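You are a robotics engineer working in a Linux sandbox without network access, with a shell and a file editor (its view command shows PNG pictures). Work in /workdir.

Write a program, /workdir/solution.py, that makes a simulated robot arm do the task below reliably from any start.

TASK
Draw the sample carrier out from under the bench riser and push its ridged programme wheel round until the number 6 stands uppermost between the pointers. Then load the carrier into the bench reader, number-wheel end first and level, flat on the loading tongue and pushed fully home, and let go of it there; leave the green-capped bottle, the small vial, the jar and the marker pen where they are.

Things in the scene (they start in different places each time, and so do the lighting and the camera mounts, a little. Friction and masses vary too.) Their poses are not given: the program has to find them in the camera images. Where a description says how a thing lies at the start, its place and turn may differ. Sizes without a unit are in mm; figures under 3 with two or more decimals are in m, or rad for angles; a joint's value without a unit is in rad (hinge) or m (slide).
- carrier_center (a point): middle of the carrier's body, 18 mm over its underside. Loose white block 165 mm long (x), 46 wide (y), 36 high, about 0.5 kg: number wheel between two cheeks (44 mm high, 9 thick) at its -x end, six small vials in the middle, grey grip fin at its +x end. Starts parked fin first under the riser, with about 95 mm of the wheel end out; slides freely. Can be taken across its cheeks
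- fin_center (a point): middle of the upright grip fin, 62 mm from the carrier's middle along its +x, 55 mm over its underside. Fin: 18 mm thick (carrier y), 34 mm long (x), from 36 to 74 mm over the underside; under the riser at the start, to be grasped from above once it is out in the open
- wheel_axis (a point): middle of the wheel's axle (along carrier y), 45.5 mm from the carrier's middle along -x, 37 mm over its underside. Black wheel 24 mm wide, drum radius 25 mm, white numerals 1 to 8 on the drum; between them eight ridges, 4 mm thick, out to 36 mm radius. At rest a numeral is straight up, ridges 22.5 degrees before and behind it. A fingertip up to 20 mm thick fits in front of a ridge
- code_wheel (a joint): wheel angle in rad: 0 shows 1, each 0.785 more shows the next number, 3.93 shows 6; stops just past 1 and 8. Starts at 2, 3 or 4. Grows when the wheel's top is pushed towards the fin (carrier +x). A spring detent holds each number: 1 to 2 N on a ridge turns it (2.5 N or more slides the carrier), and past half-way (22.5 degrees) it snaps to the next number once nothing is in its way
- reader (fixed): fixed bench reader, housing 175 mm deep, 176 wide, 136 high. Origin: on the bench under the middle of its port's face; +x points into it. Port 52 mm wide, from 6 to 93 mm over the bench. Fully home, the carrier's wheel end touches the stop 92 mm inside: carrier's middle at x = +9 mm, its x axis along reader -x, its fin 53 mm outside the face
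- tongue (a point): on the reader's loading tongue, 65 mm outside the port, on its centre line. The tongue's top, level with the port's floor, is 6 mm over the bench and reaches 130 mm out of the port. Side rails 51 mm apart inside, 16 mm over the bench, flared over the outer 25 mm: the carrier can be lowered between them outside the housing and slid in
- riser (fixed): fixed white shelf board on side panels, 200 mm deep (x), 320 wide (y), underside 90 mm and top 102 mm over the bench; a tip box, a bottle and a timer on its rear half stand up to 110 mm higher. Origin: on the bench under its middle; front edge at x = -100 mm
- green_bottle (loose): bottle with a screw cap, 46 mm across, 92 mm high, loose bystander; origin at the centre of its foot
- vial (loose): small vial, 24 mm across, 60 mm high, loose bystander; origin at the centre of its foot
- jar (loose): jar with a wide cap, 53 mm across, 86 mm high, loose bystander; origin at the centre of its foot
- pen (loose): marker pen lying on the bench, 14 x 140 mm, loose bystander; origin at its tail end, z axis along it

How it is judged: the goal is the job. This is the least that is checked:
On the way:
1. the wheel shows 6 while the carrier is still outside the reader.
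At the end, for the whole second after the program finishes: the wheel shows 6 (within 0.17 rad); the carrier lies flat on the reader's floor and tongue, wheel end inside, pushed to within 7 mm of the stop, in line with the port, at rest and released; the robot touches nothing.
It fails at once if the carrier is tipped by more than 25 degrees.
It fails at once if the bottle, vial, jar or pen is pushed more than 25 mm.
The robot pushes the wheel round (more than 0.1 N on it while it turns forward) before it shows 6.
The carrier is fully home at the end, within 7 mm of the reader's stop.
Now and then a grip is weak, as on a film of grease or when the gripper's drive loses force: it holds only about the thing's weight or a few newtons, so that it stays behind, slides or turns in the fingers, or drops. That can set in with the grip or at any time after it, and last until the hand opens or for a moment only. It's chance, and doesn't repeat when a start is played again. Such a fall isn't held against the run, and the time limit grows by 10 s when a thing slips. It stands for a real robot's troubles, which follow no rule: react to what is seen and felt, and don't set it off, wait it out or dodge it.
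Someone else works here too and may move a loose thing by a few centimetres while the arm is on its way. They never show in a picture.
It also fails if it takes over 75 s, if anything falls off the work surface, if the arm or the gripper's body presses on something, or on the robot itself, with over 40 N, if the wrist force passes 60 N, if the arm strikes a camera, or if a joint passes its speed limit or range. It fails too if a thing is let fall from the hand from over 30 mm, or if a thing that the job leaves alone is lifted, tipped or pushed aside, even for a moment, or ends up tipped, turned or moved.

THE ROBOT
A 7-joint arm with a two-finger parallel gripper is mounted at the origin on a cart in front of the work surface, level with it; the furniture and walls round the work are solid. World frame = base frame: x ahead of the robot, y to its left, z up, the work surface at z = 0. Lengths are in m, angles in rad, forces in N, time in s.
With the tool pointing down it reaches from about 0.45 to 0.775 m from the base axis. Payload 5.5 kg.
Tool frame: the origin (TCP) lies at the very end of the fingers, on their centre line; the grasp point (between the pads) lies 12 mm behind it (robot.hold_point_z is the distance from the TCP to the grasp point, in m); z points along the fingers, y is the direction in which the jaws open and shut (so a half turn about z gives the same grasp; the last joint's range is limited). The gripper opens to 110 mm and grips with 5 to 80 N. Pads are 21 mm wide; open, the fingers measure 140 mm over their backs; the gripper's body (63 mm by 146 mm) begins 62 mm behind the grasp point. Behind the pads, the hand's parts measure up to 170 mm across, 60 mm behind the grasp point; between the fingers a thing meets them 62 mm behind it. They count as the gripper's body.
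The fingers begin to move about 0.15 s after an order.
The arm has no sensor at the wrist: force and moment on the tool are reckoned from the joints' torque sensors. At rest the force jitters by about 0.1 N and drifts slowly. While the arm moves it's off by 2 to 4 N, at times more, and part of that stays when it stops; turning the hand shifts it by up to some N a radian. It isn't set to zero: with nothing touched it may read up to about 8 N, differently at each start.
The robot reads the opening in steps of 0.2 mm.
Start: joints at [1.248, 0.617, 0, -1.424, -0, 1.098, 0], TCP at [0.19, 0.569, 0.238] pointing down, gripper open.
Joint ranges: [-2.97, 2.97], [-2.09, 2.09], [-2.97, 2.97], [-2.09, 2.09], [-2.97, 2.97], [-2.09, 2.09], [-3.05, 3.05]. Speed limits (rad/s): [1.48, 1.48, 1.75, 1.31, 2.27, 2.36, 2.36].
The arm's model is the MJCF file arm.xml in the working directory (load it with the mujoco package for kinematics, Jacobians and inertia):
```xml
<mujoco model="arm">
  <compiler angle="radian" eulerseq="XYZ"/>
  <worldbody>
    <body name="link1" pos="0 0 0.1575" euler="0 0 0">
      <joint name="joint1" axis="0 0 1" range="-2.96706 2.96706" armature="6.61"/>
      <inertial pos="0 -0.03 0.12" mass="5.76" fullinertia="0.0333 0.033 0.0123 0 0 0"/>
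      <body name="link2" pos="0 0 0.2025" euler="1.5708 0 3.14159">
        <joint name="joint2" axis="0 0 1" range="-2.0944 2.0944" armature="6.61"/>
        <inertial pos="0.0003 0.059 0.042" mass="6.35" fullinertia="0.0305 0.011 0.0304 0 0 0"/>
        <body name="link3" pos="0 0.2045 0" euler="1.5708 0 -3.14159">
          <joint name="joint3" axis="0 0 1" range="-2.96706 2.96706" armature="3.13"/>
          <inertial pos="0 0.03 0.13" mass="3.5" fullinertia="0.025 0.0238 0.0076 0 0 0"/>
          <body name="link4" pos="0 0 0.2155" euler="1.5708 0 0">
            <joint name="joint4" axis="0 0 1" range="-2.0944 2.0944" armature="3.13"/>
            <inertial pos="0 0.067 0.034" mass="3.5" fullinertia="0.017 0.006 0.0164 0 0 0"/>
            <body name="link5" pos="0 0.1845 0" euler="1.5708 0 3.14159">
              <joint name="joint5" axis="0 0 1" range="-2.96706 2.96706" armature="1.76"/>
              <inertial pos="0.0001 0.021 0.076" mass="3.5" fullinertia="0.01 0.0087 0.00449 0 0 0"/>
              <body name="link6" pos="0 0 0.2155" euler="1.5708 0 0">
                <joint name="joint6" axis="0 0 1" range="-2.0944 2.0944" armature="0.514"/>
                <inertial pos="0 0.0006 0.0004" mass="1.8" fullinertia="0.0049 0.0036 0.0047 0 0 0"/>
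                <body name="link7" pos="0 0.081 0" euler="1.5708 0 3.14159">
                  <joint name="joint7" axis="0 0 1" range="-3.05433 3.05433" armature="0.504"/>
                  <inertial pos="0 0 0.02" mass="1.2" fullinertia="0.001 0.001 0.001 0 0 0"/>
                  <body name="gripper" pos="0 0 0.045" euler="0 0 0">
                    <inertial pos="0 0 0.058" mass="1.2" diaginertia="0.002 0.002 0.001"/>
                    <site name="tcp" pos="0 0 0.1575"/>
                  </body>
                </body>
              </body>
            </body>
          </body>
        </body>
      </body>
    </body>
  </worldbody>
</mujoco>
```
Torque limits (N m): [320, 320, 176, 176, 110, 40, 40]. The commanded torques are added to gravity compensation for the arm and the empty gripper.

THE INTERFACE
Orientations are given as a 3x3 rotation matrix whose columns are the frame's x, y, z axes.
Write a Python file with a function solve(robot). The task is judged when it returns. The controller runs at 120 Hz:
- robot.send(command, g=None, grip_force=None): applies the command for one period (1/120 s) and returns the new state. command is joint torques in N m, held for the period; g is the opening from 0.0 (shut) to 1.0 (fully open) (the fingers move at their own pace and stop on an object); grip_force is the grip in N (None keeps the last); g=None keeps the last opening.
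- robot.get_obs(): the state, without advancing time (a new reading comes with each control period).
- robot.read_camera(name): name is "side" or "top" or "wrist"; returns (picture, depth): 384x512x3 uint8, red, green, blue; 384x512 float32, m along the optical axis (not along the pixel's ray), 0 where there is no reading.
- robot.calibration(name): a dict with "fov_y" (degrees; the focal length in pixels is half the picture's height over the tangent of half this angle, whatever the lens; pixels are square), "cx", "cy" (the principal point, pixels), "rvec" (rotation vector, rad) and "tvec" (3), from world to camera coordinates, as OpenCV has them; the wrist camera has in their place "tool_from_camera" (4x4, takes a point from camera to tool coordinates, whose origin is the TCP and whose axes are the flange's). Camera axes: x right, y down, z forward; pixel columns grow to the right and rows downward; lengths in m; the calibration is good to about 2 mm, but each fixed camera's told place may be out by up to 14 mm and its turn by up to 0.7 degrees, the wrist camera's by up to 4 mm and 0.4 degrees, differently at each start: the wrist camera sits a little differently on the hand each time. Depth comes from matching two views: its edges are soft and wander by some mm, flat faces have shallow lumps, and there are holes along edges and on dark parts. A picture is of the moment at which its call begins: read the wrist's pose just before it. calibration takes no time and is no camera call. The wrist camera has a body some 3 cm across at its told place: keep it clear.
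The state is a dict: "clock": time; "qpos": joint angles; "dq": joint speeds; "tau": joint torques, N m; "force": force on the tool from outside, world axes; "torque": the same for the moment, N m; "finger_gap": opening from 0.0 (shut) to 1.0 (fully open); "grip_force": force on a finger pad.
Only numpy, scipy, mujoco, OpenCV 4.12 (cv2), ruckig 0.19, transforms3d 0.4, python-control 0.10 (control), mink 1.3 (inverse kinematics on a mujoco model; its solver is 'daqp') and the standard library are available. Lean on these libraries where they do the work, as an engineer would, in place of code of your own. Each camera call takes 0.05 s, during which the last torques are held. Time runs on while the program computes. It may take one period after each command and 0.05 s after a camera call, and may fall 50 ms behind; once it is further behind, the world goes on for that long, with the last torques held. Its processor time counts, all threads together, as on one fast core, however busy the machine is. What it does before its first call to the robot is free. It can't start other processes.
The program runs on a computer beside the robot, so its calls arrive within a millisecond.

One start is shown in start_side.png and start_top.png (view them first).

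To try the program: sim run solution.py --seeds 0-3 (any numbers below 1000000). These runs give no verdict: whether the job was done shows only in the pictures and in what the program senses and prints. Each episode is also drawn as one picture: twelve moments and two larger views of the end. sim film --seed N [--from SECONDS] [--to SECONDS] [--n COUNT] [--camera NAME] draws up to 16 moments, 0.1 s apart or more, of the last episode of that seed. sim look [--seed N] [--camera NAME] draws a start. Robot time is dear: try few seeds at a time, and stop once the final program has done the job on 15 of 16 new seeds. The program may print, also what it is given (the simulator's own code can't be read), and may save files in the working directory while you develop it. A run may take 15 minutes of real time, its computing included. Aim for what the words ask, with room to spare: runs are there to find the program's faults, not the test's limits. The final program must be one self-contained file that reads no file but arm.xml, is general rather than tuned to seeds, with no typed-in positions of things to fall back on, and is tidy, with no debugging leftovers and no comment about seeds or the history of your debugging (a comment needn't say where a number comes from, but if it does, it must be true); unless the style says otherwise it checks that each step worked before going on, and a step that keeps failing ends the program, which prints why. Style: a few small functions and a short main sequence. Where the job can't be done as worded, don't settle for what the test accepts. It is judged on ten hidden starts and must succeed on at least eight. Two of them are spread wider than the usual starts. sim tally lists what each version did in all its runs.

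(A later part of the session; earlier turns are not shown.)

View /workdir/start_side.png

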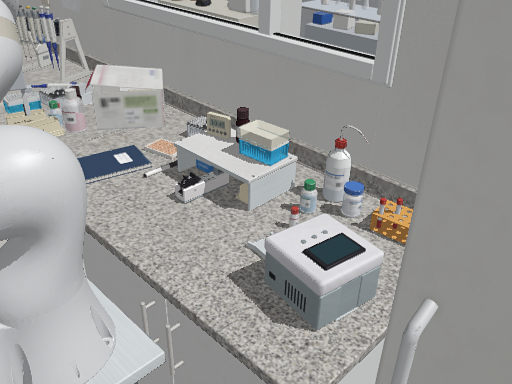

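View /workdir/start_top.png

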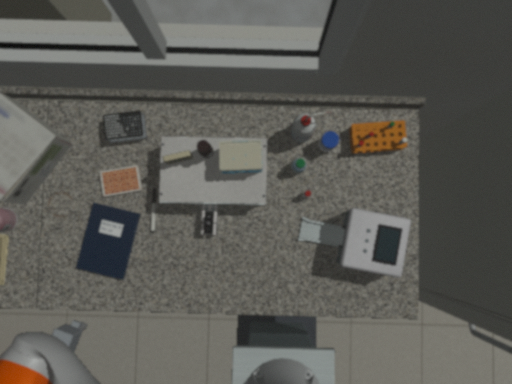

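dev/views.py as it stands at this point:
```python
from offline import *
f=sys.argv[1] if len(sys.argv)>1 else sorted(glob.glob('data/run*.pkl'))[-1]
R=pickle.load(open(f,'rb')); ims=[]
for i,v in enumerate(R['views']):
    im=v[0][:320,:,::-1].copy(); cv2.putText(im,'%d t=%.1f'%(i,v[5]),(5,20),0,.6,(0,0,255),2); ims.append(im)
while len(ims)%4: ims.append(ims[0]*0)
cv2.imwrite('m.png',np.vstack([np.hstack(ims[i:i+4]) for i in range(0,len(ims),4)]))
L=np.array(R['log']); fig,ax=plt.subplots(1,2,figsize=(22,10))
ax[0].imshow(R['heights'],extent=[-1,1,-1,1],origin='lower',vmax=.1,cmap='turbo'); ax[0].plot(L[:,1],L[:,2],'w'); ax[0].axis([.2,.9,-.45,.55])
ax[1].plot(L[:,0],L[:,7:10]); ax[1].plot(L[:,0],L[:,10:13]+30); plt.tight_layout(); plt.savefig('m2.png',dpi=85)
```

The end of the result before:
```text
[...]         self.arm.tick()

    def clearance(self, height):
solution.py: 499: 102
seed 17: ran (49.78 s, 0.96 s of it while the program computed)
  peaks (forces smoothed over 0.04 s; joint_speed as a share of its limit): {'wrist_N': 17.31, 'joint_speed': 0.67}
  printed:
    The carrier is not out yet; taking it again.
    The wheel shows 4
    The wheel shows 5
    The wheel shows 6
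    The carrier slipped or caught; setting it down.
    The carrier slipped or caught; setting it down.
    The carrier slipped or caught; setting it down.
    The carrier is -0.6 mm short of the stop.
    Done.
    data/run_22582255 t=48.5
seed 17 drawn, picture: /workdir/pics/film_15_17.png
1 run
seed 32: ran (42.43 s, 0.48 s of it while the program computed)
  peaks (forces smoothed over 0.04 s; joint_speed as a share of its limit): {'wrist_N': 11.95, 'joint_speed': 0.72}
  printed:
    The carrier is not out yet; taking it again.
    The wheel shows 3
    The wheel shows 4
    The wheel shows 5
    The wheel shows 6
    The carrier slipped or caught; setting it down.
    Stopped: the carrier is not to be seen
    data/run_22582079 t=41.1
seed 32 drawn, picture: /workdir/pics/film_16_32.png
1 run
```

```bash
cd /workdir; for f in 22582255 22582079; do echo == $f; awk '/wheel shows [2-5]/{p=1} /wheel shows 6/{p=0} !p' data/run_$f.txt | cut -c1-200; done; python dev/views.py data/run_22582079.pkl
```

View /workdir/m.png

```text
== 22582255
 0.38 move [466.  57. 360. 180.   0.   0.] True push max 10.2 end [ 1.5 -0.7  0.5] err [ 0.4 -0.6  0.1] gap 110.0 []
calib [ 2.7 -0.  -3.7  0.2 -0.  -0.1]
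 2.78   fit v0 R [ 482.6 -158.2    0.   -79.2    0.     0. ] mis 0.0019342359767891683
 3.14   fit v1 C [509.1 185.4   0.   28.    0.    0. ] mis 0.0
 3.15 move [ 456.1  157.2   85.  -152.     0.     0. ] True push max 5.3 end [ 1.   0.6 -1.3] err [ 0.2  0.2 -0.3] gap 68.0 []
 4.91   fit v2 C [509.2 186.6   0.   28.8   0.    0. ] mis 0.014766882362701178
 4.92 move [ 469.8  164.9   80.  -151.2    0.     0. ] True push max 2.2 end [ 1.5  0.5 -0.8] err [ 0.1  0.1 -0.1] gap 68.0 []
 5.33 move [ 469.8  164.9   20.  -151.2    0.     0. ] True push max 2.1 end [ 0.4  0.4 -1.5] err [ 0.   0.  -0.1] gap 68.0 []
 6.77   fit v3 C [509.  186.7   0.   28.7   0.    0. ] mis 0.026899541050484446
 7.42 move [ 417.2  136.    20.  -151.2    0.     0. ] True push max 6.6 end [-5.2 -2.9  0. ] err [-1.3 -0.7  0. ] gap 45.6 [0.0, 0.0]
 8.21 move [ 417.2  136.    20.  -151.2    0.     0. ] True push max 6.0 end [-4.7 -2.7 -0.3] err [-1.3 -0.7 -0. ] gap 45.6 []
 8.74 move [ 418.5  136.7   85.  -151.2    0.     0. ] True push max 3.9 end [-1.2 -0.2  2.1] err [-0.1 -0.   0.4] gap 68.0 []
 9.60   fit v5 C [457.9 158.3   0.   28.7   0.    0. ] mis 0.013595166163141994
>>> The carrier is not out yet; taking it again.
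 9.61 move [ 419.1  133.9   85.  -151.3    0.     0. ] True push max 1.2 end [ 0.  -0.9 -0.1] err [-0. -0.  0.] gap 68.0 []
10.06   fit v6 C [458.1 158.4   0.   28.7   0.    0. ] mis 0.020293964037901964
10.12 move [ 458.1  158.4   80.  -151.3    0.     0. ] True push max 3.4 end [ 2.1  1.  -1.2] err [ 0.3  0.2 -0.1] gap 68.0 []
10.70 move [ 458.1  158.4   20.  -151.3    0.     0. ] True push max 2.7 end [ 0.4  0.1 -1.5] err [ 0.1  0.  -0.1] gap 68.0 []
12.15   fit v7 C [458.  158.4   0.   28.7   0.    0. ] mis 0.025031847133757962
12.75 move [ 416.   135.3   20.  -151.3    0.     0. ] True push max 6.2 end [-4.6 -2.5  0. ] err [-1.  -0.6  0. ] gap 45.4 [0.0, 0.0]
13.43 move [461.4  86.7  20.  -94.2   0.    0. ] True push max 7.5 end [-0.6 -4.9 -0.5] err [-0.1 -1.2 -0.6] gap 45.4 [0.0, 0.0, 0.0, 0.0]
15.21 move [461.5  87.9  85.  -94.4   0.    0. ] True push max 3.2 end [-1.  -0.4  1.7] err [-0.1 -0.1  0.3] gap 68.0 []
16.07   fit v9 C [461.6  87.5   0.   85.5   0.    0. ] mis 0.0134081696289367
16.07 move [455.5  10.3  82.  -94.5   0.    0. ] True push max 3.5 end [-0.5 -2.1 -0.1] err [-0.  -0.4  0. ] gap 0.5 []
16.98   fit v10 C [461.5  87.5   0.   85.5   0.    0. ] mis 0.009841090586432202
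>>> The wheel shows 6
21.89 move [455.5  10.2 130.  -94.4   0.    0. ] True push max 2.7 end [-1.   0.2  1.8] err [-0.1 -0.   0.3] gap 0.5 []
22.48 move [454.5 -10.8 130.  100.8   0.    0. ] True push max 2.1 end [0.2 0.5 0.2] err [0.1 0.1 0. ] gap 0.5 []
25.07   fit v13 R [ 481.2 -157.8    0.   -80.1    0.     0. ] mis 0.006210557948512471
25.08 move [466.1 146.4 105.   85.5   0.    0. ] True push max 6.5 end [ 0.6  1.8 -0.8] err [ 0.1  0.6 -0.1] gap 38.0 []
26.31   fit v14 C [461.4  88.5  -0.5  85.5  -0.1  -0.1] mis 0.017436380772855798
26.32 move [466.  147.2  41.7  85.5  -0.1  -0.1] True push max 1.7 end [ 0.3  0.2 -1.2] err [ 0.1  0.  -0.1] gap 38.0 []
27.81   fit v15 C [461.4  88.3  -0.4  85.6  -0.2   0.1] mis 0.018673503942721686
*** FAULT ('carry', 0.0, 'weak', 99) 28.275
28.52   fit v16 C [461.1  88.1  -0.4  85.5  -0.2   0.1] mis 0.016263597000739254
        in hand [59.4 -0.2 41.8 -0.1  0.1 -0.1]
28.52 move [466.3 147.5  64.8  85.5   0.1  -0.1] False push max 0.4 end [-0.1  0.1 -0.3] err [-0. -0.  0.] gap 17.8 []
>>> The carrier slipped or caught; setting it down.
28.60 move [466.  147.2  42.   85.5   0.    0. ] True push max 0.5 end [ 0.1 -0.2  0.2] err [0.  0.  0.1] gap 17.8 []
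29.46   fit v17 C [461.2  88.3  -0.4  85.5  -0.2   0.1] mis 0.019935071522775693
29.47 move [465.8 147.   41.8  85.5  -0.2   0.1] True push max 0.8 end [-0.1  0.1  0.1] err [-0. -0. -0.] gap 26.1 []
29.89   fit v18 C [461.2  88.3  -0.4  85.5  -0.2  -0. ] mis 0.018387768578249607
30.60   fit v19 C [461.1  88.3  -0.4  85.6  -0.3   0. ] mis 0.01483679525222552
        in hand [59.1 -0.2 42.  -0.1  0.   0.1]
30.60 move [466.  147.2  65.   85.5   0.    0.1] False push max 6.3 end [ 0.2 -0.3  6.2] err [0.1 0.1 0.5] gap 17.7 [0.32]
>>> The carrier slipped or caught; setting it down.
30.96 move [465.8 147.   42.   85.5   0.    0. ] True push max 6.5 end [ 0.5 -0.4 -4.8] err [ 0.  -0.2 -2.4] gap 17.7 []
32.26   fit v20 C [461.   88.2  -0.4  85.5  -0.2   0.1] mis 0.01784970857618651
32.32 move [465.7 146.8  41.8  85.5  -0.2   0.1] True push max 1.2 end [ 0.1 -0.2 -0.5] err [ 0. -0.  0.] gap 26.1 []
32.75   fit v21 C [460.9  88.2  -0.4  85.6  -0.3   0.1] mis 0.017882400484946454
33.58   fit v22 C [460.9  88.2  -0.4  85.6  -0.2   0.1] mis 0.01341859733724709
        in hand [59.1 -0.3 42.  -0.1  0.   0. ]
33.58 move [465.7 147.1  65.   85.5   0.    0. ] True push max 8.1 end [-0.9 -0.1  7.3] err [-0.   0.   1.1] gap 17.7 [0.0, 0.0]
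34.41   fit v23 C [460.9  88.3  21.7  85.4  -0.1   0.1] mis 0.013530588606928504
        in hand [59.  -0.  42.1  0.1  0.1 -0.1]
*** FAULT ('carry', 6.5, 'weak', 0.3) 34.7833
34.41 move [433.3 116.6  65.1 100.    0.1  -0.1] False push max 7.3 end [-1.2 -2.2  4.5] err [-0.1 -0.2  0.8] gap 17.8 [0.0]
>>> The carrier slipped or caught; setting it down.
34.99 move [445.4 128.1  42.   94.6   0.    0. ] True push max 11.3 end [ 0.8 -6.3 -5.6] err [ 0.3 -2.5 -3.2] gap 17.7 []
37.28   fit v24 C [449.6  72.7  -0.4  94.8  -0.2   0.1] mis 0.01897419072615923
37.35 move [444.7 131.4  41.8  94.8  -0.2   0.1] True push max 1.9 end [-0.1 -1.5 -0.2] err [ 0.  -0.1 -0. ] gap 26.1 []
37.99   fit v25 C [449.7  72.8  -0.4  94.7  -0.2   0. ] mis 0.0187850325708226
38.77   fit v26 C [449.5  72.7  -0.4  94.8  -0.2   0. ] mis 0.015224191866527632
        in hand [59.1 -0.2 41.9 -0.   0.1  0.1]
38.77 move [445.1 131.7  64.9  94.7   0.1   0.1] True push max 8.2 end [-0.4  0.2  7.3] err [-0.   0.   1.1] gap 17.7 [0.0, 0.0]
39.73   fit v27 C [449.8  73.   21.6  94.7  -0.2  -0.1] mis 0.013999580536912751
        in hand [59.1 -0.2 42.  -0.1  0.2  0.2]
39.73 move [437.7  92.1  65.   99.9   0.2   0.2] True push max 7.5 end [-0.5 -1.9  6.4] err [-0.  -0.2  1. ] gap 17.7 [0.0, 0.0]
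40.37 move [455.   -6.4  65.   99.9   0.2   0.2] True push max 7.7 end [ 0.4 -1.5  5.8] err [ 0.1 -0.3  1. ] gap 17.7 [0.0, 0.0, 0.0, 0.0, 0.0, 0.0]
41.80   fit v28 C [464.7 -64.5  22.1  99.7   0.1   0.3] mis 0.013870645720590553
        in hand [59.1  0.1 41.9  0.2  0.2 -0.1]
41.80 move [454.7  -6.5  64.9 100.1   0.2  -0.1] True push max 6.8 end [-0.4  0.1  5.9] err [-0.  -0.1  1. ] gap 17.7 []
42.05 move [454.7  -6.5  53.9 100.1   0.2  -0.1] True push max 8.7 end [ 0.1 -0.1  5.7] err [ 0.2 -0.   3. ] gap 17.7 [0.0, 0.0]
42.62 move [454.7  -6.5  47.9 100.1   0.2  -0.1] True push max 6.2 end [ 0.5 -0.1 -0.9] err [ 0.1 -0.   0.1] gap 17.7 []
43.45 move [ 471.7 -103.7   47.7  100.1    0.     0.1] True push max 5.8 end [ 0.9 -4.7 -0.1] err [ 0.4 -1.8 -0. ] gap 17.7 [0.0, 0.0, 0.0, 0.0, 0.0, 0.0, 0.0, 0.0, 0.0]
45.06 move [ 474.6 -120.4   47.7  100.1    0.     0.1] False push max 17.6 end [  2.1 -14.4  -0.2] err [ 0.6 -5.4 -0.1] gap 17.7 []
46.48 move [ 472.8 -108.7  130.    99.9    0.     0. ] True push max 3.6 end [-0.8  0.   2.1] err [-0.2  0.   0.3] gap 38.0 []
47.21 move [455.4 -10.  130.   99.9   0.    0. ] True push max 4.7 end [-0.6  2.2  0.5] err [-0.1  0.5  0.1] gap 38.0 []
48.27   fit v30 C [ 482.7 -167.2    6.3   99.7    0.6    0. ] mis 0.00853714813105676
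>>> The carrier is -0.6 mm short of the stop.
>>> Done.
== 22582079
 0.38 move [475.4  68.8 360.  180.    0.    0. ] True push max 9.8 end [ 1.6 -0.6  0.5] err [ 0.4 -0.5  0.1] gap 110.0 []
calib [ 0.6 -0.1 -0.4  0.3 -0.   0.2]
 2.76   fit v0 R [ 562.6 -187.3    0.   -80.6    0.     0. ] mis 0.00115919629057187
 3.17   fit v1 C [574.4 216.8   0.   -6.    0.    0. ] mis 0.005970149253731343
 3.18 move [514.7 223.1  85.  174.    0.    0. ] True push max 5.8 end [ 1.3  1.  -1.2] err [ 0.3  0.3 -0.3] gap 68.0 []
 5.04   fit v2 C [574.4 217.8   0.   -5.2   0.    0. ] mis 0.013219875398875551
 5.15 move [539.6 221.   80.  174.8   0.    0. ] True push max 2.8 end [ 2.   0.6 -0.7] err [ 0.2  0.  -0.1] gap 68.0 []
 5.63 move [539.6 221.   20.  174.8   0.    0. ] True push max 2.4 end [ 0.4  0.3 -1.7] err [ 0.   0.  -0.1] gap 68.0 []
 7.08   fit v3 C [574.  218.    0.   -5.2   0.    0. ] mis 0.006193505189152996
*** FAULT ('close_on', 2.3, 46.8, 99) 7.9417
 7.73 move [440.  230.1  20.  174.8   0.    0. ] False push max 5.1 end [-2.  -0.1  0.6] err [-0.2  0.   0.2] gap 46.8 [0.0]
 8.72 move [504.2 224.2  85.  174.8   0.    0. ] True push max 2.7 end [-1.3 -0.1  1. ] err [-0.1 -0.1  0.3] gap 68.0 []
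 9.58   fit v5 C [546.7 220.2   0.   -5.1   0.    0. ] mis 0.012066045723962743
>>> The carrier is not out yet; taking it again.
 9.59 move [487.  225.5  85.  174.9   0.    0. ] True push max 2.0 end [-1.7 -0.3  0.6] err [-0.1 -0.   0. ] gap 68.0 []
10.22   fit v6 C [546.7 220.1   0.   -5.3   0.    0. ] mis 0.010072595281306716
10.28 move [536.8 221.   80.  174.7   0.    0. ] True push max 4.1 end [ 3.2  0.5 -1.2] err [ 0.4  0.  -0.1] gap 68.0 []
10.88 move [536.8 221.   20.  174.7   0.    0. ] True push max 3.0 end [ 0.3  0.2 -1.1] err [ 0.   0.  -0.1] gap 68.0 []
12.31   fit v7 C [546.1 220.3   0.   -5.3   0.    0. ] mis 0.01715686274509804
12.91 move [465.1 227.6  20.  174.7   0.    0. ] True push max 7.1 end [-6.  -0.3 -0.2] err [-1.4 -0.  -0.1] gap 45.4 [0.0, 0.0, 0.0]
13.81 move [435.3 -46.3  20.  -95.6   0.    0. ] True push max 7.9 end [-1.7 -5.4 -1.5] err [-0.2 -1.4 -2.2] gap 45.4 [0.0, 0.0, 0.0, 0.0, 0.0, 0.0, 0.0, 0.0, 0.0, 0.0, 0.0, 0.0, 0.0, 0.0, 0.0]
17.07 move [435.6 -44.8  85.  -95.8   0.    0. ] True push max 3.5 end [-1.  -0.5  2.5] err [-0.1 -0.1  0.4] gap 68.0 []
17.92   fit v9 C [436.6 -35.5   0.   84.1   0.    0. ] mis 0.013056611127350678
*** FAULT ('turn_wheel', 'move', (0.01, 0.03, 0, 0.15))
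17.93 move [ 413.  -100.2   82.   -87.3    0.     0. ] True push max 3.6 end [-0.9 -2.7  0. ] err [-0.1 -0.4  0. ] gap 0.5 []
18.84   fit v10 C [436.3 -35.    0.   84.1   0.    0. ] mis 0.014431386104389907
18.85 move [ 428.4 -112.1   82.   -95.9    0.     0. ] True push max 1.6 end [ 1.  -0.2 -0.4] err [ 0.1 -0.1 -0. ] gap 0.5 []
19.61   fit v11 C [436.7 -35.2   0.   84.2   0.    0. ] mis 0.0104561172402437
>>> The wheel shows 6
26.97 move [ 428.8 -112.4  130.   -95.9    0.     0. ] True push max 2.8 end [-1.   0.3  2. ] err [-0.1  0.   0.3] gap 0.5 []
27.56 move [538.2 -39.3 130.   99.4   0.    0. ] True push max 3.7 end [0.5 0.  0.2] err [ 0.2  0.1 -0.1] gap 0.5 []
30.15   fit v15 R [ 562.6 -185.9    0.   -80.7    0.     0. ] mis 0.0018055973517905506
30.16 move [442.7  23.5 105.   84.2   0.    0. ] True push max 6.4 end [-1.8  1.   0.5] err [-0.5  0.3  0.1] gap 38.0 []
31.22   fit v16 C [436.2 -34.5  -0.2  84.2  -0.2   0.1] mis 0.010036581934152519
31.23 move [442.2  24.   42.   84.2  -0.2   0.1] True push max 2.4 end [ 0.6 -0.3 -1.2] err [ 0.1 -0.  -0.2] gap 38.0 []
32.66   fit v17 C [436.4 -34.8  -0.1  84.1  -0.2  -0.1] mis 0.016669954626159007
33.43   fit v18 C [436.2 -34.8  -0.1  84.3  -0.2  -0.3] mis 0.011329067449910836
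        in hand [59.3 -0.4 41.9 -0.1 -0.   0.4]
33.43 move [442.8  24.1  64.9  84.   -0.    0.4] True push max 7.8 end [-0.3  0.2  6.7] err [ 0. -0.  1.] gap 17.7 [0.0, 0.0]
34.32   fit v19 C [436.5 -34.6  21.9  84.1  -0.1  -0.1] mis 0.010303830911492734
        in hand [59.2 -0.3 41.8 -0.1  0.1  0.4]
34.32 move [455.8   3.   64.8  99.2   0.1   0.4] True push max 6.8 end [ 0.2 -1.   5.3] err [ 0.  -0.1  0.9] gap 17.7 [0.0]
*** FAULT ('carry', 2.3, 'weak', 0.3) 35.4917
35.06 move [537.9 -34.2  64.8  99.2   0.1   0.4] False push max 7.4 end [ 3.2 -1.1  2.7] err [ 0.2 -0.1  0.7] gap 18.0 [0.0, 0.0]
>>> The carrier slipped or caught; setting it down.
35.65 move [492.  -13.5  42.   99.2   0.    0. ] False push max 12.3 end [  1.4  -1.2 -10.4] err [ 0.3 -0.9 -3.7] gap 17.7 []
36.87   fit v20 C [499.1 -69.4  16.5  96.2  10.4  -3.9] mis 0.016236654804270462
36.88 move [491.9 -12.6 105.   99.2   0.    0. ] True push max 2.7 end [-0.9  0.1  1.7] err [-0.1 -0.   0.3] gap 38.0 []
37.44 move [492.7 -10.8 121.5  96.2   0.    0. ] True push max 1.9 end [-0.4  0.4  1.3] err [-0.1  0.   0.1] gap 38.0 []
38.13   fit v21 C None mis 0.6333487582909147
38.41   fit v21 C None mis 0.6454888005024074
38.41 move [492.7 -10.8 160.   96.2   0.    0. ] True push max 2.2 end [-0.7 -0.2  0.9] err [-0.1  0.   0.2] gap 38.0 []
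39.23   fit v22 C None mis 0.5407431551499348
39.51   fit v22 C None mis 0.6234804862444018
39.51 move [492.7 -10.8 280.   96.2   0.    0. ] True push max 4.1 end [-0.4  0.1  1.1] err [-0.1  0.   0.2] gap 38.0 []
40.65   fit v23 C None mis 0.6065253764640268
40.92   fit v23 C None mis 0.6091566265060241
>>> Stopped: the carrier is not to be seen
```

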